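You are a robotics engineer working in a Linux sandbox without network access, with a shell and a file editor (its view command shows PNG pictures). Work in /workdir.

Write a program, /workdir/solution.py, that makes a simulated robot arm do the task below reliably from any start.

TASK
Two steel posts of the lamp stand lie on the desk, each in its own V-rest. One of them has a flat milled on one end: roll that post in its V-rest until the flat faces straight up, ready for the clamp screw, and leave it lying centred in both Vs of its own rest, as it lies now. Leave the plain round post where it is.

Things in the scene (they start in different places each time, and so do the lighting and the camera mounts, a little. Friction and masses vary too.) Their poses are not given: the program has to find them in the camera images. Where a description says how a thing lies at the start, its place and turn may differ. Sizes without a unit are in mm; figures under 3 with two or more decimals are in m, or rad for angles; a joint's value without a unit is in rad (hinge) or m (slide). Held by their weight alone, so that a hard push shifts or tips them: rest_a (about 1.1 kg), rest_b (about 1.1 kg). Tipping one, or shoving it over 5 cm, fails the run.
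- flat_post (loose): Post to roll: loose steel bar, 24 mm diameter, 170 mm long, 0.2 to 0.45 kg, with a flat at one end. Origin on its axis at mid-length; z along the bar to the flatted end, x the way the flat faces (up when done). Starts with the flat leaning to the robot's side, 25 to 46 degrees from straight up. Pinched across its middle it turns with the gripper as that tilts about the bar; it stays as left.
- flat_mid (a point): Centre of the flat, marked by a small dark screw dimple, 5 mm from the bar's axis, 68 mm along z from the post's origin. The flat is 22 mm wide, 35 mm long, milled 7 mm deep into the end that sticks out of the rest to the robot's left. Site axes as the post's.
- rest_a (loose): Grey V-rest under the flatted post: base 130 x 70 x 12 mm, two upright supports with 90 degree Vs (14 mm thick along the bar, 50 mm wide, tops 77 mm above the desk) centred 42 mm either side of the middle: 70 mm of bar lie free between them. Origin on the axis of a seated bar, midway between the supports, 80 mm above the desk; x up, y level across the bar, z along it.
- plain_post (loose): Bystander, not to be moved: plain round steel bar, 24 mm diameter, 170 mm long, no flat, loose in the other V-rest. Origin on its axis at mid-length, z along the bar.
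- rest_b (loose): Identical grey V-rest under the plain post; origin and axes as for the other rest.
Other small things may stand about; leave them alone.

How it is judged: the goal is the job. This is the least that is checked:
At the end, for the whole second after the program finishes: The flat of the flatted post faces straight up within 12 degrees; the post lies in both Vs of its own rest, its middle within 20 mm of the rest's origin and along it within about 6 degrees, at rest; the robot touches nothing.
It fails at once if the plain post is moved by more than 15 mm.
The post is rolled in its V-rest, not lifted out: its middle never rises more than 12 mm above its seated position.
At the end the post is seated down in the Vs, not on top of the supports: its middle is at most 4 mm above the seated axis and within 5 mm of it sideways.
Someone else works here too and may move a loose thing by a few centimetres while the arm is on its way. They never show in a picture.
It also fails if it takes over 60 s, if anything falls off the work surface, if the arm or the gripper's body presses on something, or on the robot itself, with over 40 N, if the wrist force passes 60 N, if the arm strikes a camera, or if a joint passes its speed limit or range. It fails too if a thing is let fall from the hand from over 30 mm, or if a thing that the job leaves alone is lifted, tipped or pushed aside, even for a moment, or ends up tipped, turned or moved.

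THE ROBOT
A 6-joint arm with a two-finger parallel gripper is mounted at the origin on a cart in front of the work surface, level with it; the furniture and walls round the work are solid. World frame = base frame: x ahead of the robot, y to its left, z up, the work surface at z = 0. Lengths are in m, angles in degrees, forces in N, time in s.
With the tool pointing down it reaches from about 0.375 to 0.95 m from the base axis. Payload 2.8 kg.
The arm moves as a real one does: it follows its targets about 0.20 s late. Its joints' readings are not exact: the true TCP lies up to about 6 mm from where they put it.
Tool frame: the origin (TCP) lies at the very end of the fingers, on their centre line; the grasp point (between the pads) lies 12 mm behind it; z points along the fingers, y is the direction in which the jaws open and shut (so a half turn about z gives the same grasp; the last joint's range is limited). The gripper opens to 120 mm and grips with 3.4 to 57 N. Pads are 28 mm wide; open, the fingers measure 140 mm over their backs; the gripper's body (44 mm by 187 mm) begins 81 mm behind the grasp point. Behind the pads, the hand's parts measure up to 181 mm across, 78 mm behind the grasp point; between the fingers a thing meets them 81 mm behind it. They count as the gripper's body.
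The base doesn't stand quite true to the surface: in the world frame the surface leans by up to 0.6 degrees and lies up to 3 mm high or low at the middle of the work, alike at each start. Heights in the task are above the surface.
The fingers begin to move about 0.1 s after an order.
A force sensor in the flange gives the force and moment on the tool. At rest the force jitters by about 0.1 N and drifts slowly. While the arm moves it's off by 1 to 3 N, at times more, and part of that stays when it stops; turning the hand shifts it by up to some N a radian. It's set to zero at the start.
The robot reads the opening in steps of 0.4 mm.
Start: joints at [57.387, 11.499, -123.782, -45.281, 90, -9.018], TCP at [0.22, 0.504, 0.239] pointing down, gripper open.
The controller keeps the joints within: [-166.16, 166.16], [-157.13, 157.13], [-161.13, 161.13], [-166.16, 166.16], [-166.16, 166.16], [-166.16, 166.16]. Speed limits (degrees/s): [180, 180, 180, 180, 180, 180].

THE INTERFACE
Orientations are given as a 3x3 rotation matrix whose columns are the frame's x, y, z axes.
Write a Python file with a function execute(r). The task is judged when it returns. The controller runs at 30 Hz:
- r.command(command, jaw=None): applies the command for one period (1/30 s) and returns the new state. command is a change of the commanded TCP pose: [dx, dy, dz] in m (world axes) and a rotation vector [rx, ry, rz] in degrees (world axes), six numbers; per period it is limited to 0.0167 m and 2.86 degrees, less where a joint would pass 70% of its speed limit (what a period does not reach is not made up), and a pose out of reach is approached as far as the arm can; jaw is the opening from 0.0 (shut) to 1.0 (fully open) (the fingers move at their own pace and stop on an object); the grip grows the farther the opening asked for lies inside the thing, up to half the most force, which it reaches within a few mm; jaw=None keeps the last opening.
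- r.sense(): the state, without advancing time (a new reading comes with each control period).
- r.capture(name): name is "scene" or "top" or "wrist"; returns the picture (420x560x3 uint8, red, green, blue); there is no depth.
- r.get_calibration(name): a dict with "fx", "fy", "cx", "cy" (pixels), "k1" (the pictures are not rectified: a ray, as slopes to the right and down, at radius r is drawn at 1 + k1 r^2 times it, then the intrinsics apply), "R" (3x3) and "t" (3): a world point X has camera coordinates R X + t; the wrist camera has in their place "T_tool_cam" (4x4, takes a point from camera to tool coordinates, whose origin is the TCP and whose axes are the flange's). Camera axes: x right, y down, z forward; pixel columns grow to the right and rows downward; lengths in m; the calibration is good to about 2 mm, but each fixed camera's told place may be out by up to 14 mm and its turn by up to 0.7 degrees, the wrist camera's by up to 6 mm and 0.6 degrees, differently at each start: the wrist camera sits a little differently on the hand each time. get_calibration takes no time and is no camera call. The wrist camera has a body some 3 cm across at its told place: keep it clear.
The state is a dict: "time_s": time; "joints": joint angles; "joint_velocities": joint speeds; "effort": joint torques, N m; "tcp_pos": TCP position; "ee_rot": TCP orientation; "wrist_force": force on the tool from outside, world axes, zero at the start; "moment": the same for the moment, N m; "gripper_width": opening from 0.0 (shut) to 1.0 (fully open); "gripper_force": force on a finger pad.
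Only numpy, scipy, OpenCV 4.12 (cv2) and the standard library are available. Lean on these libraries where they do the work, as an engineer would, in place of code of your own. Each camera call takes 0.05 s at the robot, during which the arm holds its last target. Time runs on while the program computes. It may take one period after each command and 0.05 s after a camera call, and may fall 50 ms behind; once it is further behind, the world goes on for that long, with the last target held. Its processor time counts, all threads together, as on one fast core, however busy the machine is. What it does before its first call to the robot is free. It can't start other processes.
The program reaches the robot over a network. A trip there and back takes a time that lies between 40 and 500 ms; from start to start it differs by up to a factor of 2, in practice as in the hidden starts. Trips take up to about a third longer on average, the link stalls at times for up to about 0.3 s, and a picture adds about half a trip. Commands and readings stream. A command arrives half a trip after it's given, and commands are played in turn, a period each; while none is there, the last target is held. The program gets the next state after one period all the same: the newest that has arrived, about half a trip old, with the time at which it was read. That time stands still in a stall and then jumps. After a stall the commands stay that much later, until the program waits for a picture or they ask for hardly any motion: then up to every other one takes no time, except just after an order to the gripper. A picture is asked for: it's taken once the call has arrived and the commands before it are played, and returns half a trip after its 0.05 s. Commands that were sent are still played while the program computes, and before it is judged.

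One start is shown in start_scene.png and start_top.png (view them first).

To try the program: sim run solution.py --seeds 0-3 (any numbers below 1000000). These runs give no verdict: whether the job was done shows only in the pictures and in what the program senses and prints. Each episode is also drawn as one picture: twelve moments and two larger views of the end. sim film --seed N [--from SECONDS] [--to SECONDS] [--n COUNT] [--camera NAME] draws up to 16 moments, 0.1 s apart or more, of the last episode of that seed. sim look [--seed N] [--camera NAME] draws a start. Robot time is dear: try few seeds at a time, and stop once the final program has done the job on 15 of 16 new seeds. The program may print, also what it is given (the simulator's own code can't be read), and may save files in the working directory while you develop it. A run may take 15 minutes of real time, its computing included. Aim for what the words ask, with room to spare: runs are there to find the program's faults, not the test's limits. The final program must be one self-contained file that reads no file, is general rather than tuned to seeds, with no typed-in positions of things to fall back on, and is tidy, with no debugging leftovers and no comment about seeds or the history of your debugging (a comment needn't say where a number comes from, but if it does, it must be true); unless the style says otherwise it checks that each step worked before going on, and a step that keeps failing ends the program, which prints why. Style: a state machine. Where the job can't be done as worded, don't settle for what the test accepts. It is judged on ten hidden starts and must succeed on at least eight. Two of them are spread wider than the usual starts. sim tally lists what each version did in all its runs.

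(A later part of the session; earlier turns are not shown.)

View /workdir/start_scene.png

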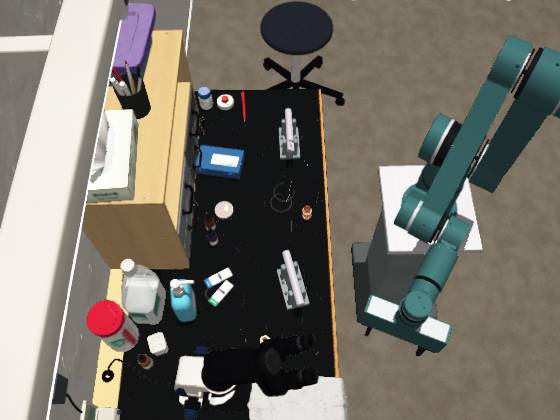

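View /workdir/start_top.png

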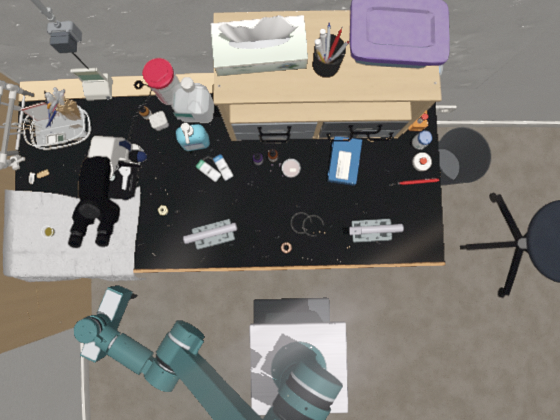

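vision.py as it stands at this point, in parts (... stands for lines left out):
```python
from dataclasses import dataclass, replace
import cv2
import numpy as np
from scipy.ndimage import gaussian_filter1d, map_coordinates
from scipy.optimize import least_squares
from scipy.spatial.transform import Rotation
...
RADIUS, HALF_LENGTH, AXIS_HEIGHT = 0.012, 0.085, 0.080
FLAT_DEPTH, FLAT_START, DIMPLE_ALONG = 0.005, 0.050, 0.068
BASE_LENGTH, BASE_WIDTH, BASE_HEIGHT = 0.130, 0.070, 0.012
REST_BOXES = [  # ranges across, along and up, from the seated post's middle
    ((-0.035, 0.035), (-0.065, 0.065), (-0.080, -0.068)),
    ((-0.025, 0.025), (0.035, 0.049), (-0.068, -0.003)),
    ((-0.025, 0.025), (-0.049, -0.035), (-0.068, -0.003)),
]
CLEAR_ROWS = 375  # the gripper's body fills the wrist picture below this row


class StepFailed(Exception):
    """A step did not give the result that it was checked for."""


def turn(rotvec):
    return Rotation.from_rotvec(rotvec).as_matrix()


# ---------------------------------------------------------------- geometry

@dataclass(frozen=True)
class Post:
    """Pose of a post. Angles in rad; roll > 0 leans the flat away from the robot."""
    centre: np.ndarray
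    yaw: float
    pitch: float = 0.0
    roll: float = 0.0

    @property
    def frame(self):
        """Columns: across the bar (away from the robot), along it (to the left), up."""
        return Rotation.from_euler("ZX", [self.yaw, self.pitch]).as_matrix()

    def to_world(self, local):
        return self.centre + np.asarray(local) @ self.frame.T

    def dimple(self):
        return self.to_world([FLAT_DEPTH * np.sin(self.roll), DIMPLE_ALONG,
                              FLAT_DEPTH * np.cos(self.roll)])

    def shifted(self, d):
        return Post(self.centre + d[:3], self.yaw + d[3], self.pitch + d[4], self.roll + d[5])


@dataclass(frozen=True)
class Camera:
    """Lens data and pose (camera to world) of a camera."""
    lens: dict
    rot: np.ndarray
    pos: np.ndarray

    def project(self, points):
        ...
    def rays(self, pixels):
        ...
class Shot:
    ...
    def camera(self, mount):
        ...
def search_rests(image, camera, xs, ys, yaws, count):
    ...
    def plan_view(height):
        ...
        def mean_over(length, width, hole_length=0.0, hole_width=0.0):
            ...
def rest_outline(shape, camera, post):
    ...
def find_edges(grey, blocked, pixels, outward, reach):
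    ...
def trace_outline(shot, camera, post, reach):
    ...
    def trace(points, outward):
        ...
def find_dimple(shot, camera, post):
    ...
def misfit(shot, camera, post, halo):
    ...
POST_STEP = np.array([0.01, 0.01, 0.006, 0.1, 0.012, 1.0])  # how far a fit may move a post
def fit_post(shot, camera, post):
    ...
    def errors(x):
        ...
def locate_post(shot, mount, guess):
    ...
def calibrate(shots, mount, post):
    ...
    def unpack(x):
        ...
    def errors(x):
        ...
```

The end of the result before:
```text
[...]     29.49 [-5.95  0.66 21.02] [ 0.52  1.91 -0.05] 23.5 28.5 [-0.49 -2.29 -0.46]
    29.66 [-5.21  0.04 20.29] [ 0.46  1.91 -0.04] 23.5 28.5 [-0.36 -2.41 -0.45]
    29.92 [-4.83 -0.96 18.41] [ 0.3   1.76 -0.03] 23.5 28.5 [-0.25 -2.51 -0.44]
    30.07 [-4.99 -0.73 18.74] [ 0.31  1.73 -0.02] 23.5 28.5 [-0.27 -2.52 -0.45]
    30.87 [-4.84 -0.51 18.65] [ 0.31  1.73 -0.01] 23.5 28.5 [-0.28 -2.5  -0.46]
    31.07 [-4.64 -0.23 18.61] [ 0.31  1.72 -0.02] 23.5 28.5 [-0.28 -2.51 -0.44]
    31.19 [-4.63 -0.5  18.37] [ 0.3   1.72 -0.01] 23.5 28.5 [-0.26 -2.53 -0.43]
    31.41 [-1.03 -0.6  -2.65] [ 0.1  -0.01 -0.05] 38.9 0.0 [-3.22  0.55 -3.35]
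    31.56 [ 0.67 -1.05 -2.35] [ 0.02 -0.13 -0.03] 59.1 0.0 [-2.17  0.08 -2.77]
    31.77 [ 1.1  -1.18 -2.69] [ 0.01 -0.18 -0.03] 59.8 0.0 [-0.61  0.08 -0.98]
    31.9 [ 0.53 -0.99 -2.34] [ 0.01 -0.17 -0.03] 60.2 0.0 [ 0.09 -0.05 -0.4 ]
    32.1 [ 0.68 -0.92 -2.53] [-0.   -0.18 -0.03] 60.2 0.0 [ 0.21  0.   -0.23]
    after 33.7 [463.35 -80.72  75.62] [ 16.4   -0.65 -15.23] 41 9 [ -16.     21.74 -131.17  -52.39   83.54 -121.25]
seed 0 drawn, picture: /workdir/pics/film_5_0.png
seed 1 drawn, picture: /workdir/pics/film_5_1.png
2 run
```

```bash
cd /workdir; cat > p3.py <<'E'
import pickle,numpy as np
def execute(r):
    out=[]
    for j in (.75,.5):
        for i in range(20): r.command([0]*6,j)
        im=r.capture('wrist'); out.append((im,r.sense()))
    c=r.get_calibration('top'); name=f"d/g_{c['t'][0]:.4f}.pk"; print(name,[o[1]['gripper_width'] for o in out])
    pickle.dump((out,r.get_calibration('wrist'),r.capture('top'),c),open(name,'wb'))
E
sim run p3.py --seeds 0-3 | grep d/g; python3 -c "
import pickle,glob,cv2,numpy as np
rows=[np.hstack([cv2.resize(o[0][230:330,170:470,::-1],None,fx=3,fy=3,interpolation=cv2.INTER_CUBIC) for o in pickle.load(open(f,'rb'))[0]]) for f in sorted(glob.glob('d/g_*'))]
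cv2.imwrite('m.png',np.vstack(rows))
d=pickle.load(open('d/f_0.487.pk','rb')) if 0 else None
"; ls d
```

View /workdir/m.png

View /workdir/pics/film_5_1.png

```text
    d/g_0.0840.pk [0.7506162558294469, 0.5014490339773484]
    d/g_0.0847.pk [0.7506162558294469, 0.5014490339773484]
    d/g_0.0880.pk [0.7506162558294469, 0.5014490339773484]
    d/g_0.0671.pk [0.7506162558294469, 0.5014490339773484]
e_0.487.pk
e_0.535.pk
f_0.490.pk
f_0.534.pk
g_0.0671.pk
g_0.0840.pk
g_0.0847.pk
g_0.0880.pk
```

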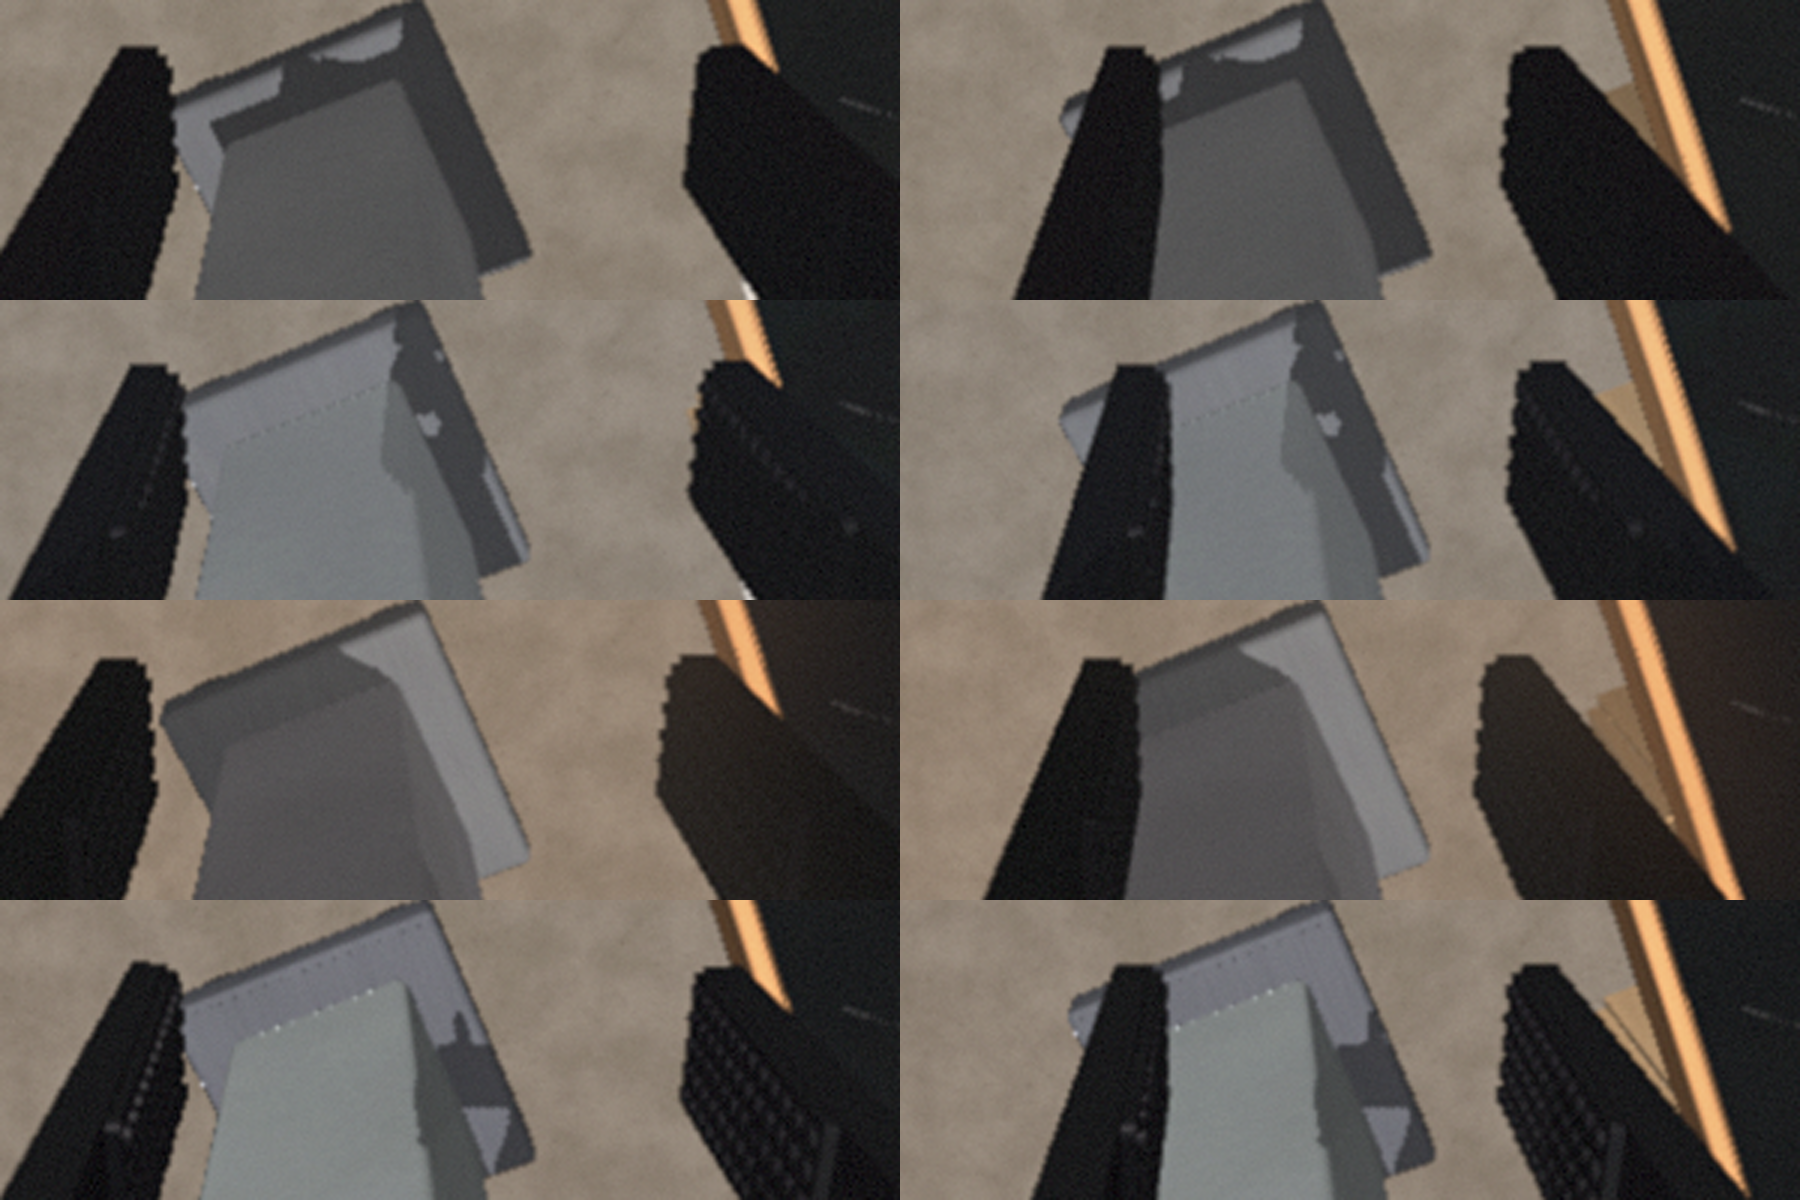

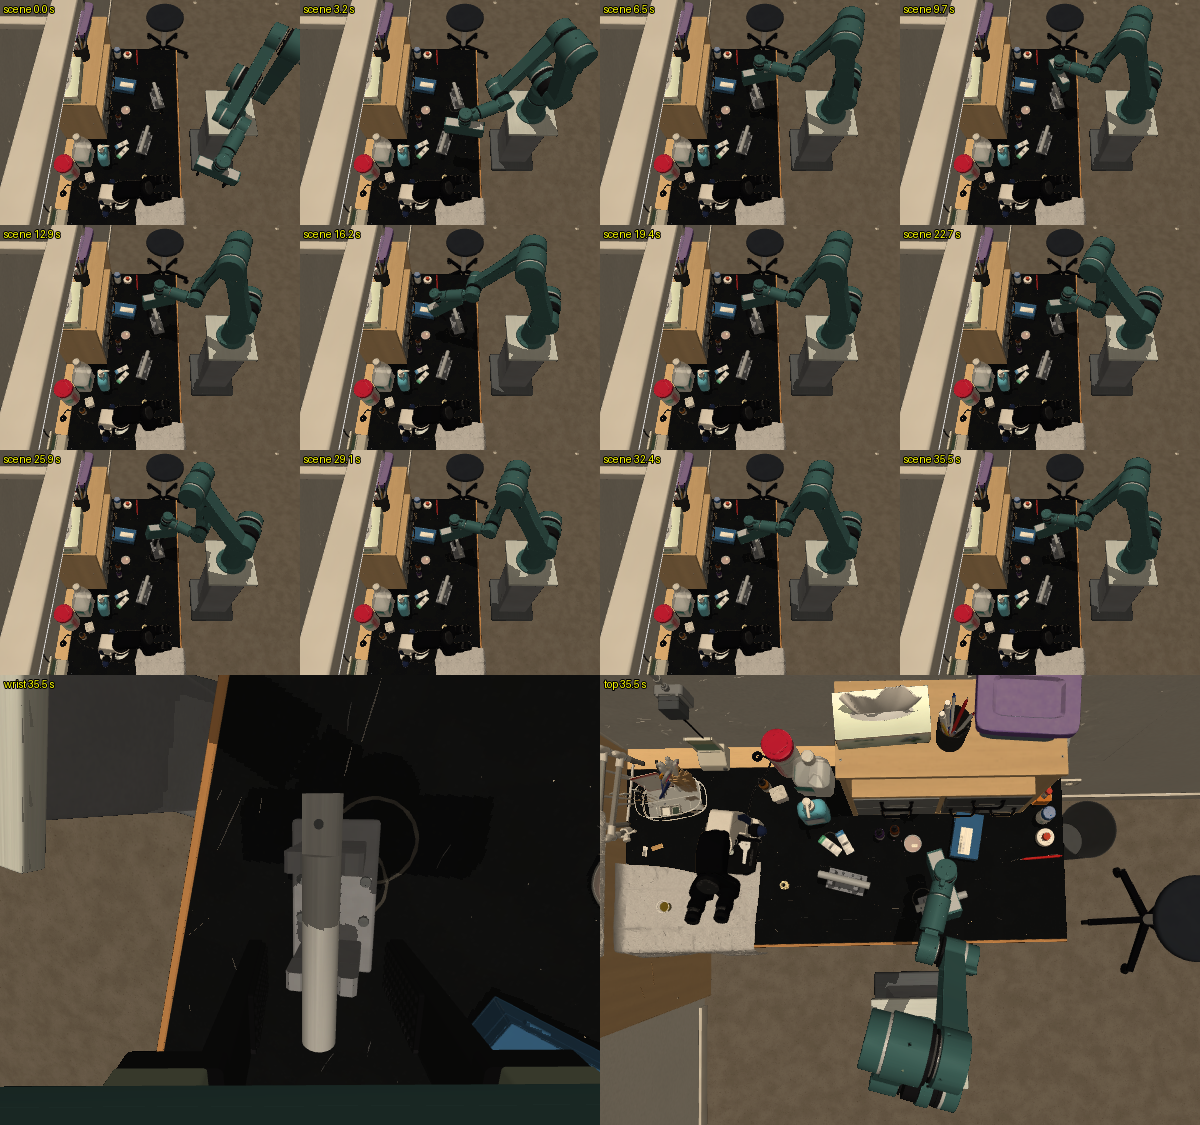

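```bash
cd /workdir; cat > solution.py <<'E'
"""Roll the flatted post in its V-rest until its flat faces straight up.

The top camera finds the two rests. The wrist camera, calibrated on the fingertips,
tells the posts apart by the screw dimple and measures the flat's lean from where the
dimple lies between the bar's edges. The gripper pinches the bar's middle and tilts
about the bar's axis, yielding to the wrist force so that the bar stays lightly seated.
The lean is measured again after letting go, and corrected if need be.

Units are m, rad, N and s.
"""
from dataclasses import dataclass, replace

import cv2
import numpy as np
from scipy.ndimage import gaussian_filter1d, map_coordinates
from scipy.optimize import least_squares
from scipy.spatial.transform import Rotation

DEG = np.pi / 180

# Post and rest.
RADIUS, HALF_LENGTH, AXIS_HEIGHT = 0.012, 0.085, 0.080
FLAT_OFFSET, FLAT_START, DIMPLE_ALONG = 0.005, 0.050, 0.068
BASE_LENGTH, BASE_WIDTH, BASE_HEIGHT = 0.130, 0.070, 0.012
REST_BOXES = [  # ranges across, along and up, from the seated post's middle
    ((-0.035, 0.035), (-0.065, 0.065), (-0.080, -0.068)),
    ((-0.025, 0.025), (0.035, 0.049), (-0.068, -0.003)),
    ((-0.025, 0.025), (-0.049, -0.035), (-0.068, -0.003)),
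]

# Robot.
PERIOD = 1 / 30
FULL_OPENING = 0.120
GRASP_DEPTH = 0.012       # grasp point behind the TCP
WRIST_LENGTH = 0.240      # wrist axis behind the TCP
WRIST_MIN_RADIUS = 0.385  # the wrist axis keeps this far from the base axis
CLEAR_ROWS = 375          # the gripper's body fills the wrist picture below this row
STANDBY = np.array([0.33, 0.32, 0.25])  # TCP between the start pose and the desk

# Plan.
HOVER = 0.065             # grasp point above the bar's axis, for pictures
RUN_IN = 3 * DEG          # tilt made before gripping, to take up the joints' backlash
LEAN_TOLERANCE = 3.5 * DEG
ROLL_SPEED = 12 * DEG
SEAT_FORCE = 3.5          # press that keeps the bar down in the Vs
GIVE = 1e-4               # speed, per N, at which the hand yields
MAX_FAILURES = 4
LAST_APPROACH_TIME = 42   # a roll begun later might not end within the time allowed
MIN_MATCH = 0.6


class StepFailed(Exception):
    """A step did not give the result that it was checked for."""


def turn(rotvec):
    return Rotation.from_rotvec(rotvec).as_matrix()


def rotvec_between(start, end):
    return Rotation.from_matrix(end @ start.T).as_rotvec()


# ------------------------------------------------------------------ geometry

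@dataclass(frozen=True)
class Post:
    """Pose of a post; lean > 0 turns the flat away from the robot."""
    centre: np.ndarray
    yaw: float
    pitch: float = 0.0
    lean: float = 0.0

    @property
    def frame(self):
        """Columns: across the bar (away from the robot), along it (to the left), up."""
        return Rotation.from_euler("ZX", [self.yaw, self.pitch]).as_matrix()

    def to_world(self, local):
        return self.centre + np.asarray(local) @ self.frame.T

    def shifted(self, d):
        return Post(self.centre + d[:3], self.yaw + d[3], self.pitch + d[4], self.lean + d[5])

    def hand_pose(self, tilt, height=0.0):
        """TCP pose with the jaws across the bar, tilted about it (same sense as the lean).

        The grasp point is `height` short of the bar's axis and the camera is over the flat.
        """
        rot = turn([0, 0, self.yaw]) @ turn([0, tilt, 0]) @ np.array([[0, 1, 0], [1, 0, 0], [0, 0, -1]])
        return self.centre + (GRASP_DEPTH - height) * rot[:, 2], rot

    def least_tilt(self):
        """The farthest that the hand can tilt towards the robot over this post."""
        for tilt in np.arange(-33, 20) * DEG:
            pos, rot = self.hand_pose(tilt, HOVER)
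            if np.hypot(*(pos - WRIST_LENGTH * rot[:, 2])[:2]) >= WRIST_MIN_RADIUS:
                return tilt
        raise StepFailed("the post lies too near the robot")


@dataclass(frozen=True)
class Camera:
    """Lens data and pose (camera to world) of a camera."""
    lens: dict
    rot: np.ndarray
    pos: np.ndarray

    def project(self, points):
        local = (np.asarray(points) - self.pos) @ self.rot
        slope = local[..., :2] / local[..., 2:]
        r2 = np.minimum((slope ** 2).sum(-1, keepdims=True), 2.0)
        lens = self.lens
        return slope * (1 + lens["k1"] * r2) * [lens["fx"], lens["fy"]] + [lens["cx"], lens["cy"]]

    def rays(self, pixels):
        """World directions of the rays through the pixels, scaled to unit depth."""
        if not len(pixels):
            return np.empty((0, 3))
        lens = self.lens
        matrix = np.array([[lens["fx"], 0, lens["cx"]], [0, lens["fy"], lens["cy"]], [0, 0, 1]])
        slope = cv2.undistortPoints(np.reshape(pixels, (-1, 1, 2)).astype(float), matrix,
                                    np.array([lens["k1"], 0, 0, 0]))[:, 0]
        return np.column_stack([slope, np.ones(len(slope))]) @ self.rot.T


# -------------------------------------------------------------------- vision

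def find_edges(grey, pixels, outward, reach):
    """Sub-pixel steps from bright to dark along `outward`, within `reach` of the pixels.

    Returns the places of the steps and which of them are clear.
    """
    outward = outward / np.linalg.norm(outward, axis=1, keepdims=True)
    step, pad = 0.25, 10
    offsets = np.arange(-reach - pad * step, reach + (pad + 0.5) * step, step)
    lines = pixels[:, None] + offsets[:, None] * outward[:, None]
    profiles = map_coordinates(grey, [lines[..., 1], lines[..., 0]], order=1, mode="nearest")
    fall = -gaussian_filter1d(profiles, 0.6 / step, axis=1, order=1)
    rows, peak = np.arange(len(pixels)), fall[:, pad:-pad].argmax(1) + pad
    before, at, after = (fall[rows, peak + k] for k in (-1, 0, 1))
    shift = np.clip((before - after) / (2 * np.minimum(before - 2 * at + after, -1e-6)), -1, 1)
    edges = pixels + (offsets[peak] + shift * step)[:, None] * outward
    bright, dark = profiles[rows, peak - pad], profiles[rows, peak + pad]
    return edges, (at >= np.maximum(before, after)) & (bright > 1.4 * dark + 12)


def calibrate_on_fingers(image, mount, opening):
    """Correct the wrist camera's place on the hand from the fingertips' inner edges.

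    `mount` is the camera in tool coordinates. The gap between the edges gives their
    distance, and the line midway between them runs through the TCP.
    """
    grey = image.max(2).astype(np.float32)
    for reach in (20, 5):
        rays, clear = [], True
        for side in (-1, 1):
            tip = [[x, side * opening / 2, 0] for x in np.linspace(-0.006, 0.006, 21)]
            edges, found = find_edges(grey, mount.project(tip), np.tile([side, 0.0], (len(tip), 1)), reach)
            rays.append(mount.rays(edges))
            clear &= found
        if clear.sum() < 8:
            raise StepFailed("the fingertips are not clear in the wrist picture")
        left, right = rays[0][clear], rays[1][clear]
        middle = mount.pos + (left + right) / 2 * opening / (right - left)[:, 1:2]
        error = np.median(middle, axis=0) * [0, 1, 1]
        if np.abs(error).max() > 0.012:
            raise StepFailed("the fingertips are not where the wrist camera should see them")
        mount = replace(mount, pos=mount.pos - error)
    return mount


def plan_views(image, camera, grid):
    """How pale and colourless the picture is over an x, y grid, at base and at bar height."""
    low, high = image.min(2).astype(np.float32), image.max(2).astype(np.float32)
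    desk = np.percentile(low[::4, ::4], 15)
    pale = np.clip((low - desk - 20) / 40, 0, 1) * np.clip((0.35 - (high - low) / (high + 1)) / 0.15, 0, 1)
    maps = [camera.project(np.dstack([grid, np.full(grid.shape[:2], z)])) for z in (BASE_HEIGHT, AXIS_HEIGHT)]
    return [cv2.remap(pale, pixels.astype(np.float32), None, cv2.INTER_LINEAR) for pixels in maps]


def rest_templates(yaw, cell):
    """Filters for a rest's base and its bar, pale on the dark desk; a perfect match sums to 1."""
    ticks = np.arange(-int(0.105 / cell), int(0.105 / cell) + 1) * cell
    along = np.abs(ticks * np.cos(yaw) - ticks[:, None] * np.sin(yaw))
    across = np.abs(ticks[:, None] * np.cos(yaw) + ticks * np.sin(yaw))

    def mean_over(along_from, along_to, across_from, across_to):
        area = (along >= along_from) & (along < along_to) & (across >= across_from) & (across < across_to)
        return (area / area.sum()).astype(np.float32)

    base = mean_over(0, BASE_LENGTH / 2, 0, BASE_WIDTH / 2) - mean_over(0, BASE_LENGTH / 2, 0.040, 0.055)
    bar = (mean_over(0, HALF_LENGTH, 0, RADIUS) + mean_over(0.070, HALF_LENGTH, 0, RADIUS)
           - mean_over(0.087, 0.100, 0, 0.025))
    return base / 2, bar / 4


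def search_rests(image, camera, middle, extent, yaws, count):
    """The best matches, at most `count`, of a rest with its post within `extent` of `middle`."""
    cell, border = 0.004, 26
    xs, ys = (m + np.arange(-int(e / cell) - border, int(e / cell) + border + 1) * cell
              for m, e in zip(middle, extent))
    grid = np.dstack(np.meshgrid(xs, ys, indexing="ij"))
    views = plan_views(image, camera, grid)
    scores = np.array([sum(cv2.filter2D(view, -1, template)
                           for view, template in zip(views, rest_templates(yaw, cell))) for yaw in yaws])
    inner = slice(border, -border)
    scores, grid = scores[:, inner, inner], grid[inner, inner]
    found = []
    while len(found) < count and scores.max() > MIN_MATCH:
        k, i, j = np.unravel_index(scores.argmax(), scores.shape)
        found.append(Post(np.append(grid[i, j], AXIS_HEIGHT), yaws[k]))
        scores[:, np.linalg.norm(grid - grid[i, j], axis=2) < HALF_LENGTH] = -np.inf
    return found


def trace_outline(image, camera, post, reach):
    """Rays that graze the bar's sides, and its right-hand rim, where the desk is behind it."""
    grey = image.min(2).astype(np.float32)
    blocked = np.zeros(grey.shape, np.uint8)
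    for box in REST_BOXES:
        corners = post.to_world(np.stack(np.meshgrid(*box), -1).reshape(-1, 3))
        cv2.fillConvexPoly(blocked, cv2.convexHull(camera.project(corners).round().astype(np.int32)), 1)
    blocked = cv2.dilate(blocked, np.ones((7, 7), np.uint8))
    blocked[CLEAR_ROWS:] = 1

    def trace(points, outward):
        pixels = camera.project(points)
        edges, clear = find_edges(grey, pixels, camera.project(points + 1e-3 * outward) - pixels, reach)
        hidden = map_coordinates(blocked, [edges[:, 1], edges[:, 0]], order=0, cval=1) > 0
        return camera.rays(edges[clear & ~hidden])

    axis = post.frame[:, 1]
    side = np.cross(axis, camera.pos - post.centre)
    side /= np.linalg.norm(side)
    stations = np.r_[np.arange(-0.080, 0.070, 0.003), np.arange(0.070, 0.083, 0.001)]
    spine = post.centre + stations[:, None] * axis
    outward = np.repeat([side, -side], len(spine), axis=0)
    arc = np.linspace(-0.6, 0.6, 9)[:, None]
    rim = post.centre - HALF_LENGTH * axis + RADIUS * (np.cos(arc) * np.cross(side, axis) + np.sin(arc) * side)
    return trace(np.vstack([spine, spine]) + RADIUS * outward, outward), trace(rim, -axis)


def find_dimple(image, camera, post):
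    """Pixel of the dark round spot on the bar's left-hand end, or None if it shows none."""
    spot = post.to_world([0, DIMPLE_ALONG, 0])
    mm = camera.lens["fx"] * 1e-3 / np.linalg.norm(spot - camera.pos)  # pixels per mm
    size = 2 * int(3.5 * mm) + 1
    grey = cv2.GaussianBlur(cv2.cvtColor(image, cv2.COLOR_RGB2GRAY).astype(np.float32), (0, 0), 0.7)
    ground = cv2.morphologyEx(grey, cv2.MORPH_CLOSE, cv2.getStructuringElement(cv2.MORPH_ELLIPSE, (size, size)))
    darkness = 1 - grey / (ground + 1)
    _, labels, stats, centres = cv2.connectedComponentsWithStats((darkness > 0.17).astype(np.uint8))
    distance = np.linalg.norm(centres - camera.project(spot), axis=1) / mm
    area = stats[:, cv2.CC_STAT_AREA] / mm ** 2
    span = stats[:, [cv2.CC_STAT_WIDTH, cv2.CC_STAT_HEIGHT]] / mm
    likely = np.flatnonzero((distance < 9) & (area > 7) & (span.min(1) > 2.4) & (span.max(1) < 8))
    if not len(likely):
        return None
    blob = (labels == likely[distance[likely].argmin()]).astype(np.uint8)
    moments = cv2.moments(cv2.dilate(blob, np.ones((3, 3))) * np.clip(darkness - 0.08, 0, 0.15))
    return np.array([moments["m10"], moments["m01"]]) / moments["m00"]


def outline_errors(camera, post, sides, rim, flatted):
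    """How far, in pixels, the grazing rays pass outside the post."""
    frame = post.frame
    eye = (camera.pos - post.centre) @ frame

    rays = sides @ frame
    depth = -(rays[:, ::2] @ eye[::2]) / (rays[:, ::2] ** 2).sum(1)
    across, along, up = (eye + depth[:, None] * rays).T
    cut = np.maximum(np.arccos(FLAT_OFFSET / RADIUS) - np.abs(np.arctan2(across, up) - post.lean), 0)
    outline = RADIUS * np.where(flatted & (along > FLAT_START), np.cos(cut), 1)
    side_errors = (np.hypot(across, up) - outline) / depth

    rays = rim @ frame
    depth = (-HALF_LENGTH - eye[1]) / rays[:, 1]
    across, _, up = (eye + depth[:, None] * rays).T
    slant = np.abs(rays[:, 1]) / np.linalg.norm(rays, axis=1)
    rim_errors = (np.hypot(across, up) - RADIUS) * slant / depth
    return np.r_[side_errors, rim_errors] * camera.lens["fx"]


def fit_post(camera, prior, spread, sides, rim, dimple):
    """The pose, within about `spread` of `prior`, that best explains the features.

    Returns it with the number of outline points that agree with it.
    """
    def errors(x):
        post = prior.shifted(x[:6] * spread)
        glow = 0.2 + 0.2 * x[6]  # pixels by which the bright bar looks too large
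        parts = [(outline_errors(camera, post, sides, rim, dimple is not None) - glow) / 0.4, x]
        if dimple is not None:
            spot = post.to_world([FLAT_OFFSET * np.sin(post.lean), DIMPLE_ALONG, FLAT_OFFSET * np.cos(post.lean)])
            parts.append((camera.project(spot) - dimple) / 0.15)
        return np.concatenate(parts)

    fit = least_squares(errors, np.zeros(7), loss="soft_l1", ftol=1e-4, max_nfev=30)
    return prior.shifted(fit.x[:6] * spread), int((np.abs(fit.fun[:len(sides) + len(rim)]) < 2).sum())


def match_post(image, camera, guess):
    """Rough pose of the post within a few centimetres of `guess`."""
    found = search_rests(image, camera, guess.centre[:2], (0.08, 0.08), guess.yaw + np.arange(-24, 25, 3) * DEG, 1)
    if not found:
        raise StepFailed("no rest shows under the wrist camera")
    return replace(found[0], lean=guess.lean)


def measure_post(image, camera, prior, spread):
    """Exact pose of a post from a rough one: (post, has a dimple, outline points that agree)."""
    post = prior
    for reach in (9, 4, 2):
        dimple = find_dimple(image, camera, post)
        post, support = fit_post(camera, prior, spread, *trace_outline(image, camera, post, reach), dimple)
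    return post, dimple is not None, support


# ----------------------------------------------------------------------- arm

class Arm:
    """Streams TCP targets to the robot and keeps its newest state."""

    def __init__(self, robot):
        self.robot = robot
        self.state = robot.sense()
        self.adopt_pose()

    @property
    def force(self):
        return np.array(self.state["wrist_force"])

    @property
    def opening(self):
        return self.state["gripper_width"] * FULL_OPENING

    def adopt_pose(self):
        """Commands are relative, so count them from where the arm has come to rest."""
        self.pos, self.rot = np.array(self.state["tcp_pos"]), np.array(self.state["ee_rot"])

    def step(self, pos, rot, opening=None):
        command = np.r_[pos - self.pos, rotvec_between(self.rot, rot) / DEG]
        self.state = self.robot.command(command, None if opening is None else opening / FULL_OPENING)
        self.pos, self.rot = pos, rot

    def hold(self, duration, opening=None):
        """Stand still; returns the mean wrist force at the end of that time."""
        forces = []
        for _ in range(round(duration / PERIOD)):
            self.step(self.pos, self.rot, opening)
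            forces.append(self.force)
        return np.mean(forces[-6:], axis=0)

    def wait_for(self, condition, what, timeout=2.5):
        for _ in range(round(timeout / PERIOD)):
            if condition():
                return
            self.step(self.pos, self.rot)
        raise StepFailed(f"timed out waiting for {what}")

    def move(self, pos, rot, speed=0.3, opening=None, guarded=True):
        """Move in a straight line; if `guarded`, go back to the start on meeting something."""
        start_pos, start_rot, start_force = self.pos, self.rot, self.force
        rotvec = rotvec_between(start_rot, rot)
        duration = 1.5 * max(np.linalg.norm(pos - start_pos) / speed, np.linalg.norm(rotvec) / (35 * DEG), 0.25)
        for u in np.linspace(0, 1, round(duration / PERIOD) + 1)[1:]:
            s = u * u * (3 - 2 * u)
            self.step(start_pos + s * (pos - start_pos), turn(s * rotvec) @ start_rot, opening)
            if guarded and np.linalg.norm(self.force - start_force) > 12:
                self.move(start_pos, start_rot, speed, guarded=False)
                raise StepFailed("the hand met something on its way")

    def still_picture(self):
        """A wrist picture taken with the arm at rest."""
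        for _ in range(3):
            self.hold(0.55)
            image = self.robot.capture("wrist")
            self.state = self.robot.sense()
            if (np.abs(self.state["joint_velocities"]).max() < 1.5
                    and np.linalg.norm(self.state["tcp_pos"] - self.pos) < 0.015):
                self.adopt_pose()
                return image
        self.adopt_pose()
        raise StepFailed("the arm did not come to rest at its target")


# ------------------------------------------------------------- state machine

class Job:
    """Each state is a method that checks its own result and returns the next state."""

    def __init__(self, robot):
        self.robot, self.arm = robot, Arm(robot)
        self.mount = None          # wrist camera in tool coordinates
        self.rests = []            # posts found by the survey; the first is the one in hand
        self.post = None           # best pose of the flatted post
        self.leans = []            # measurements of its lean since it was last touched
        self.tilts = None          # hand's tilt at the start and the end of the roll
        self.hand_low = False      # whether the fingers are down beside the bar
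        self.free_force = None     # wrist force just before gripping
        self.pivot = None          # the post's axis as the closed hand feels it

    def run(self):
        state, failures = self.calibrate, 0
        while state is not None:
            try:
                state = state()
            except StepFailed as error:
                failures += 1
                print(f"{state.__name__} failed: {error}")
                self.withdraw()
                if failures >= MAX_FAILURES or self.arm.state["time_s"] > LAST_APPROACH_TIME:
                    print("Giving up: the job is not confirmed done.")
                    return
                if self.mount is not None:
                    state = self.clear_view if state == self.inspect else self.remeasure if self.post else state

    # Helpers.

    def picture(self):
        image = self.arm.still_picture()
        return image, Camera(self.mount.lens, self.arm.rot @ self.mount.rot,
                             self.arm.pos + self.arm.rot @ self.mount.pos)

    def look_from(self, guess, tilt):
        """Hover over a post and measure it, following it if it lies elsewhere: (post, has a dimple)."""
        spread = np.array([0.02, 0.02, 0.004, 10 * DEG, 0.6 * DEG, 90 * DEG])
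        for _ in range(3):
            self.arm.move(*guess.hand_pose(max(tilt, guess.least_tilt()), HOVER), opening=FULL_OPENING)
            image, camera = self.picture()
            post, flatted, support = measure_post(image, camera, match_post(image, camera, guess), spread)
            shift = np.linalg.norm(post.centre - guess.centre)
            if support >= 16 and shift < 0.035:
                return post, flatted
            guess = post
        raise StepFailed("the post's outline is not clear in the wrist picture")

    def note(self, post):
        self.leans.append(post.lean)
        self.post = replace(post, lean=float(np.median(self.leans)))

    def plan_tilts(self):
        """Tilt towards the robot first, as far as the arm can, to keep off the back of the desk."""
        start = max(min(self.post.lean, 0), self.post.least_tilt() + RUN_IN)
        limit = 46 * DEG
        for other in self.rests[1:]:
            across, along, _ = (other.centre - self.post.centre) @ self.post.frame
            if 0 < across < 0.22 and abs(along) < 0.16:
                limit = 30 * DEG
        if self.post.lean > 0:
            start = min(max(start, self.post.least_tilt() + self.post.lean), limit - RUN_IN)
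        return start, min(max(start - self.post.lean, self.post.least_tilt()), limit)

    def feel(self, tilt):
        """One period with the bar in hand, yielding to the rest; returns the force across, along, up."""
        frame = self.pivot.frame
        force = (self.arm.force - self.free_force) @ frame
        if np.linalg.norm(force) > 35:
            raise StepFailed("the bar is jammed")
        push = np.array([force[0] - np.clip(force[0], -1, 1), 0, force[2] - SEAT_FORCE])
        centre = self.pivot.centre + frame @ push * GIVE * PERIOD
        self.pivot = replace(self.pivot, centre=np.clip(centre, self.post.centre - 0.006, self.post.centre + 0.006))
        self.arm.step(*self.pivot.hand_pose(tilt))
        return force

    def withdraw(self):
        """Let go, if holding, and draw the fingers back clear of the bar."""
        if self.hand_low:
            arm = self.arm
            arm.hold(0.5, max(arm.opening, 0.055))
            arm.move(arm.pos - HOVER * arm.rot[:, 2], arm.rot, speed=0.15, guarded=False)
            self.hand_low = False

    # States.

    def calibrate(self):
        opening = 0.080
        self.arm.hold(0.2, opening)
        image = self.arm.still_picture()
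        if abs(self.arm.opening - opening) > 0.001:
            raise StepFailed("the fingers have not reached their opening")
        lens = self.robot.get_calibration("wrist")
        told = np.array(lens["T_tool_cam"])
        self.mount = calibrate_on_fingers(image, Camera(lens, told[:3, :3], told[:3, 3]), self.arm.opening)
        return self.survey

    def survey(self):
        lens = self.robot.get_calibration("top")
        rot = np.array(lens["R"]).T
        camera = Camera(lens, rot, -rot @ lens["t"])
        rests = search_rests(self.robot.capture("top"), camera, (0.52, 0.0), (0.22, 0.5),
                             np.arange(-45, 46, 5) * DEG, 2)
        if len(rests) < 2:
            raise StepFailed("the top camera does not show two rests")
        self.rests = sorted(rests, key=lambda rest: -rest.centre[1])
        self.arm.move(STANDBY, Post(STANDBY, 0.0).hand_pose(0.0)[1], opening=FULL_OPENING)
        return self.inspect

    def clear_view(self):
        """Take the arm out of the top camera's view of the desk."""
        self.arm.move(STANDBY, Post(STANDBY, 0.0).hand_pose(0.0)[1])
        return self.survey

    def inspect(self):
        """Look for the dimple on each post, from above and, failing that, from the robot's side."""
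        for tilt in (0.0, -20 * DEG):
            for _ in range(2):
                self.rests[0], flatted = self.look_from(self.rests[0], tilt)
                if flatted:
                    self.leans = []
                    self.note(self.rests[0])
                    return self.approach
                self.rests.reverse()
            self.rests.reverse()
        raise StepFailed("neither post shows a dimple")

    def approach(self):
        """Hover at the tilt that the roll begins with and measure the post again."""
        if self.arm.state["time_s"] > LAST_APPROACH_TIME:
            raise StepFailed("no time is left for a roll")
        post, flatted = self.look_from(self.post, self.plan_tilts()[0] - RUN_IN)
        if not flatted:
            raise StepFailed("the dimple is not seen")
        self.note(post)
        return self.descend

    def descend(self):
        """Straddle the bar, check that it has not been moved, and centre the fingers on it."""
        self.tilts = start, end = self.plan_tilts()
        run_up = start - RUN_IN * np.sign(end - start)
        self.hand_low = True
        self.arm.move(*self.post.hand_pose(run_up), speed=0.1, opening=0.1)
        self.arm.move(*self.post.hand_pose(start))
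        image, camera = self.picture()
        rough = match_post(image, camera, self.post)
        if np.linalg.norm(rough.centre - self.post.centre) > 0.012 or abs(rough.yaw - self.post.yaw) > 7 * DEG:
            self.post = rough
            raise StepFailed("the post has been moved")
        spread = np.array([0.004, 0.004, 0.001, 0.5 * DEG, 0.2 * DEG, 2 * DEG])
        post, flatted, _ = measure_post(image, camera, self.post, spread)
        if flatted:
            self.note(post)
        self.tilts = start, end = self.plan_tilts()
        self.arm.move(*self.post.hand_pose(run_up), opening=0.040)
        self.arm.move(*self.post.hand_pose(start))
        return self.grip

    def grip(self):
        self.free_force = self.arm.hold(0.7, 0.034)
        for opening in np.linspace(0.034, 0.020, 20):
            self.arm.hold(PERIOD, opening)
        self.arm.wait_for(lambda: self.arm.state["gripper_force"] > 15, "the grip")
        if abs(self.arm.opening - 2 * RADIUS) > 0.002:
            raise StepFailed("what the fingers hold is not as thick as the bar")
        self.pivot, self.leans = self.post, []
        return self.roll

    def roll(self):
        """Tilt about the bar's axis, more slowly the harder the rest pushes back."""
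        tilt, end = self.tilts
        speed = 0.0
        for _ in range(round(9 / PERIOD)):
            force = np.linalg.norm(self.feel(tilt))
            if tilt == end:
                return self.seat
            wanted = min(ROLL_SPEED * np.clip((18 - force) / 8, 0, 1), 2 * DEG + 3 * abs(end - tilt))
            speed = min(wanted, speed + ROLL_SPEED * PERIOD / 0.5)
            tilt = end if abs(end - tilt) <= speed * PERIOD else tilt + np.sign(end - tilt) * speed * PERIOD
        raise StepFailed("the bar is too hard to roll")

    def seat(self):
        """Let the hand settle until the bar bears lightly on both faces of the Vs."""
        forces = []
        for _ in range(round(3 / PERIOD)):
            forces.append(self.feel(self.tilts[1]))
            across, _, up = np.mean(forces[-8:], axis=0)
            if len(forces) > 20 and abs(across) < 2.5 and 1 < up < 8:
                break
        if abs(self.arm.opening - 2 * RADIUS) > 0.002:
            raise StepFailed("the bar has slipped from the fingers")
        self.post = replace(self.post, lean=self.post.lean + self.tilts[1] - self.tilts[0])
        self.withdraw()
        return self.remeasure

    def remeasure(self):
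        """Measure the free post; finish once two views agree that its flat is up."""
        self.leans = []
        for tilt in (8 * DEG, -2 * DEG, 16 * DEG):
            post, flatted = self.look_from(self.post, tilt)
            if not flatted:
                continue
            self.note(post)
            if min(map(abs, self.leans)) > 4 * LEAN_TOLERANCE:
                break
            if len(self.leans) > 1 and np.ptp(self.leans) < LEAN_TOLERANCE:
                break
        if not self.leans:
            raise StepFailed("the dimple is not seen")
        print(f"The flat leans {self.post.lean / DEG:.1f} degrees.")
        return self.approach if abs(self.post.lean) > LEAN_TOLERANCE else None


def execute(r):
    Job(r).run()
E
cat > t4.py <<'E'
from solution import *
import pickle,glob
np.set_printoptions(precision=2,suppress=True)
for f in sorted(glob.glob('d/g_*')):
    out,cal,top,c=pickle.load(open(f,'rb')); T=cal['T_tool_cam']; m=Camera(cal,T[:3,:3],T[:3,3])
    print(f,[(calibrate_on_fingers(im,m,s['gripper_width']*.12).pos-m.pos)*1e3 for im,s in out])
    rot=c['R'].T; print([(p.centre,p.yaw) for p in search_rests(top,Camera(c,rot,-rot@c['t']),(.52,0),(.22,.5),np.arange(-45,46,5)*DEG,4)])
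E
python3 t4.py
```

```text
d/g_0.0671.pk [array([0.  , 0.13, 5.37]), array([0.  , 0.05, 4.84])]
[(array([0.41, 0.1 , 0.08]), np.float64(0.08726646259971647)), (array([ 0.41, -0.32,  0.08]), np.float64(0.08726646259971647))]
d/g_0.0840.pk [array([ 0.  , -1.37,  4.6 ]), array([ 0.  , -1.55,  3.86])]
[(array([ 0.49, -0.23,  0.08]), np.float64(0.17453292519943295)), (array([0.49, 0.04, 0.08]), np.float64(-0.2617993877991494))]
d/g_0.0847.pk [array([0.  , 4.43, 4.3 ]), array([0.  , 4.22, 3.44])]
[(array([ 0.46, -0.05,  0.08]), np.float64(0.2617993877991494)), (array([0.54, 0.26, 0.08]), np.float64(-0.2617993877991494))]
d/g_0.0880.pk [array([ 0.  , -0.82,  2.29]), array([ 0.  , -0.86,  1.97])]
[(array([0.52, 0.14, 0.08]), np.float64(-0.2617993877991494)), (array([ 0.53, -0.07,  0.08]), np.float64(-0.17453292519943295))]
```

```bash
cd /workdir; python3 - <<'E'
s=open('solution.py').read()
s=s.replace("WRIST_LENGTH = 0.240 ","PAD_INSET = 0.004         # visible end of the pads behind the TCP\nWRIST_LENGTH = 0.240 ")
s=s.replace("side * opening / 2, 0] for","side * opening / 2, -PAD_INSET] for")
s=s.replace("error = np.median(middle, axis=0) * [0, 1, 1]","error = np.median(middle, axis=0) * [0, 1, 1] + [0, 0, PAD_INSET]")
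open('solution.py','w').write(s)
E
cat > hook.py <<'E'

import pickle
np.set_printoptions(precision=1,suppress=True,linewidth=170)
REC=dict(shots=[],feel=[]); J=[None]
_mp=measure_post
def measure_post(image,camera,prior,spread):
    o=_mp(image,camera,prior,spread); p=o[0]; a=J[0].arm
    REC['shots'].append(dict(img=image,cam=(camera.lens,camera.rot,camera.pos),prior=(prior.centre,prior.yaw,prior.pitch,prior.lean),spread=spread,post=(p.centre,p.yaw,p.pitch,p.lean),fl=o[1]))
    print(f"  {a.state['time_s']:.1f}",p.centre*1e3,np.degrees([p.yaw,p.pitch,p.lean]),o[1:],'q',a.state['joints'].round().astype(int))
    return o
_feel=Job.feel
def feel(s,t):
    f=_feel(s,t); REC['feel'].append(np.r_[s.arm.state['time_s'],t/DEG,f,(s.pivot.centre-s.post.centre)@s.post.frame*1e3]); return f
Job.feel=feel
_seat=Job.seat
def seat(s):
    o=_seat(s); F=np.array(REC['feel']); print('  roll',F[0,:2],F[-1,:2],'F0',F[0,2:5],'min',F[:,2:5].min(0),'max',F[:,2:5].max(0),'end',F[-8:,2:5].mean(0),'off',F[-1,5:],'maxup %.1f'%F[:,7].max()); REC.setdefault('rolls',[]).append(F); REC['feel']=[]; return o
Job.seat=seat
def execute(r):
    J[0]=j=Job(r); c=r.get_calibration('top')
    try: j.run()
    finally:
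        n=f"d/r_{c['t'][0]:.4f}_{c['t'][1]:.4f}.pk"; print(n,'mount',(j.mount.pos-r.get_calibration('wrist')['T_tool_cam'][:3,3])*1e3,'top',[q.centre[:2]*1e3 for q in j.rests]); pickle.dump(REC,open(n,'wb'))
E
cat solution.py hook.py > dev.py; sim run dev.py --seeds 0-3
```

```text
seed 0: ran (24.61 s, 1.22 s of it while the program computed)
  peaks (forces smoothed over 0.04 s; joint_speed as a share of its limit): {'wrist_N': 5.77, 'joint_speed': 0.49}
  printed:
      6.4 [477.1  38.1  77.9] [-16.5   0.2 -27.2] (True, 46) q [  -5   21 -138  -69   91  -80]
      8.8 [476.4  38.6  78. ] [-16.7  -0.4 -29.4] (True, 77) q [  -3   41 -152 -123   85  -77]
      11.6 [478.4  38.3  78.5] [-16.7  -0.5 -29.6] (True, 51) q [  -4   52 -146 -124   86  -78]
      roll [ 14.3 -17. ] [18.1 12.4] F0 [-3.8 -0.6  0.9] min [-3.8 -1.2 -3.3] max [1.6 1.1 4.5] end [-1.8 -0.6  1.5] off [-0.3  0.  -1.8] maxup -0.0
      20.9 [477.1  38.2  75.7] [-16.4  -1.1   2.3] (True, 54) q [  -7   20 -133  -55   91  -80]
      22.8 [477.4  37.8  77.3] [-16.6   0.    0.2] (True, 51) q [  -6   23 -142  -76   90  -79]
    The flat leans 1.2 degrees.
    d/r_0.0840_0.5138.pk mount [-0.  -1.4  0.5] top [array([477.1,  38.1]), array([ 492., -228.])]
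seed 1: ran (28.61 s, 1.26 s of it while the program computed)
  peaks (forces smoothed over 0.04 s; joint_speed as a share of its limit): {'wrist_N': 7.99, 'joint_speed': 0.38}
  printed:
      5.9 [541.6 228.5  77.2] [-14.5  -0.    0. ] (False, 38) q [  17   29 -121  -61   90  -58]
      9.0 [467.2 -76.3  77.8] [ 15.6   0.3 -40. ] (True, 38) q [ -17   20 -142  -72   90 -122]
      11.3 [467.4 -75.   77.1] [ 15.7   0.5 -40.7] (True, 75) q [ -28   36 -154 -113  103 -132]
      14.0 [468.6 -75.1  77.9] [ 15.7   0.5 -39.4] (True, 50) q [ -25   48 -147 -118  100 -129]
      roll [ 16.7 -17. ] [22.1 23. ] F0 [-2.5  0.1  1.5] min [-2.8 -1.3 -3.6] max [1.3 1.3 3.8] end [-1.4  0.3  1.3] off [-0.2  0.  -1.6] maxup -0.0
      25.2 [468.3 -76.3  77.1] [15.5 -0.  -0.2] (True, 51) q [ -17   20 -134  -57   86 -122]
      26.9 [469.3 -76.3  73.3] [15.2 -1.3 -1.6] (True, 52) q [ -20   22 -142  -76   91 -126]
    The flat leans -0.9 degrees.
    d/r_0.0847_0.4685.pk mount [0.  4.3 0.4] top [array([467.2, -76.3]), array([541.6, 228.5])]
seed 2: ran (33.1 s, 1.77 s of it while the program computed)
  peaks (forces smoothed over 0.04 s; joint_speed as a share of its limit): {'wrist_N': 8.8, 'joint_speed': 0.47}
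  printed:
      5.4 [501.  129.7  77.1] [-14.3   0.1 -36.5] (True, 42) q [   6   25 -130  -65   91  -69]
      8.0 [487.4 134.2  96.2] [-22.7  -9.4 -40.3] (True, 52) q [  13   56 -147 -143   76  -67]
    descend failed: the post has been moved
      14.2 [501.6 130.1  78. ] [-14.3   0.3 -36.9] (True, 51) q [   3   23 -127  -53   93  -70]
    The flat leans -36.9 degrees.
      17.3 [502.5 128.9  77.5] [-15.2  -1.  -40.4] (True, 60) q [  13   56 -147 -143   76  -66]
      19.9 [502.  129.5  78.2] [-15.2  -1.  -40. ] (True, 48) q [  10   62 -139 -139   78  -68]
      roll [ 22.6 -30. ] [27. 10.] F0 [-0.1 -0.7  0.2] min [-2.4 -2.8 -0.4] max [4.2 1.6 8.6] end [-0.9 -1.8  7.9] off [ 0.5 -0.  -0.4] maxup -0.0
      29.7 [497.9 128.4  74.6] [-14.8  -1.9   4.4] (True, 54) q [   3   23 -127  -53   93  -72]
      31.4 [498.  128.3  76.3] [-15.2  -0.4   1. ] (True, 52) q [   5   25 -136  -73   89  -70]
    The flat leans 2.7 degrees.
    d/r_0.0880_0.4995.pk mount [ 0.  -0.7 -1.7] top [array([501. , 129.7]), array([532., -68.])]
seed 3: ran (49.13 s, 2.09 s of it while the program computed)
  peaks (forces smoothed over 0.04 s; joint_speed as a share of its limit): {'wrist_N': 1.25, 'joint_speed': 0.36}
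  printed:
      5.9 [404.  106.3  77.9] [2.6 0.  0. ] (False, 57) q [   2   16 -149  -75   91  -93]
      9.4 [ 403.1 -305.6   78.6] [  2.9   0.9 -34.3] (True, 58) q [ -48   24 -134  -67   90 -143]
      12.4 [ 405.7 -304.7   76.4] [  1.8  -0.8 -39.9] (True, 82) q [ -65   44 -151 -119  120 -154]
    descend failed: no rest shows under the wrist camera
      19.5 [ 404.  -306.    78.3] [  2.8   0.2 -37.4] (True, 52) q [ -43   23 -130  -57   84 -135]
    The flat leans -37.4 degrees.
      22.7 [ 405.  -304.4   76.2] [  1.9  -0.6 -39.3] (True, 80) q [ -65   44 -151 -119  120 -154]
    descend failed: no rest shows under the wrist camera
      29.8 [ 404.3 -306.2   78.6] [  2.8   0.2 -37.5] (True, 51) q [ -43   23 -130  -57   84 -135]
    The flat leans -37.5 degrees.
      33.2 [ 405.5 -304.6   76.2] [  1.8  -0.8 -39.9] (True, 82) q [ -65   44 -151 -119  120 -154]
    descend failed: no rest shows under the wrist camera
      40.0 [ 404.5 -306.2   78.8] [  2.8   0.3 -37.2] (True, 50) q [ -43   23 -130  -57   84 -135]
    The flat leans -37.2 degrees.
      43.3 [ 405.3 -304.6   76.3] [  1.9  -0.7 -39.8] (True, 79) q [ -64   44 -151 -119  120 -153]
    descend failed: no rest shows under the wrist camera
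    Giving up: the job is not confirmed done.
    d/r_0.0671_0.4890.pk mount [-0.   0.2  1.1] top [array([ 403.1, -305.6]), array([404. , 106.3])]
seed 0 drawn, picture: /workdir/pics/film_13_0.png
seed 1 drawn, picture: /workdir/pics/film_13_1.png
seed 2 drawn, picture: /workdir/pics/film_13_2.png
seed 3 drawn, picture: /workdir/pics/film_13_3.png
4 run
```

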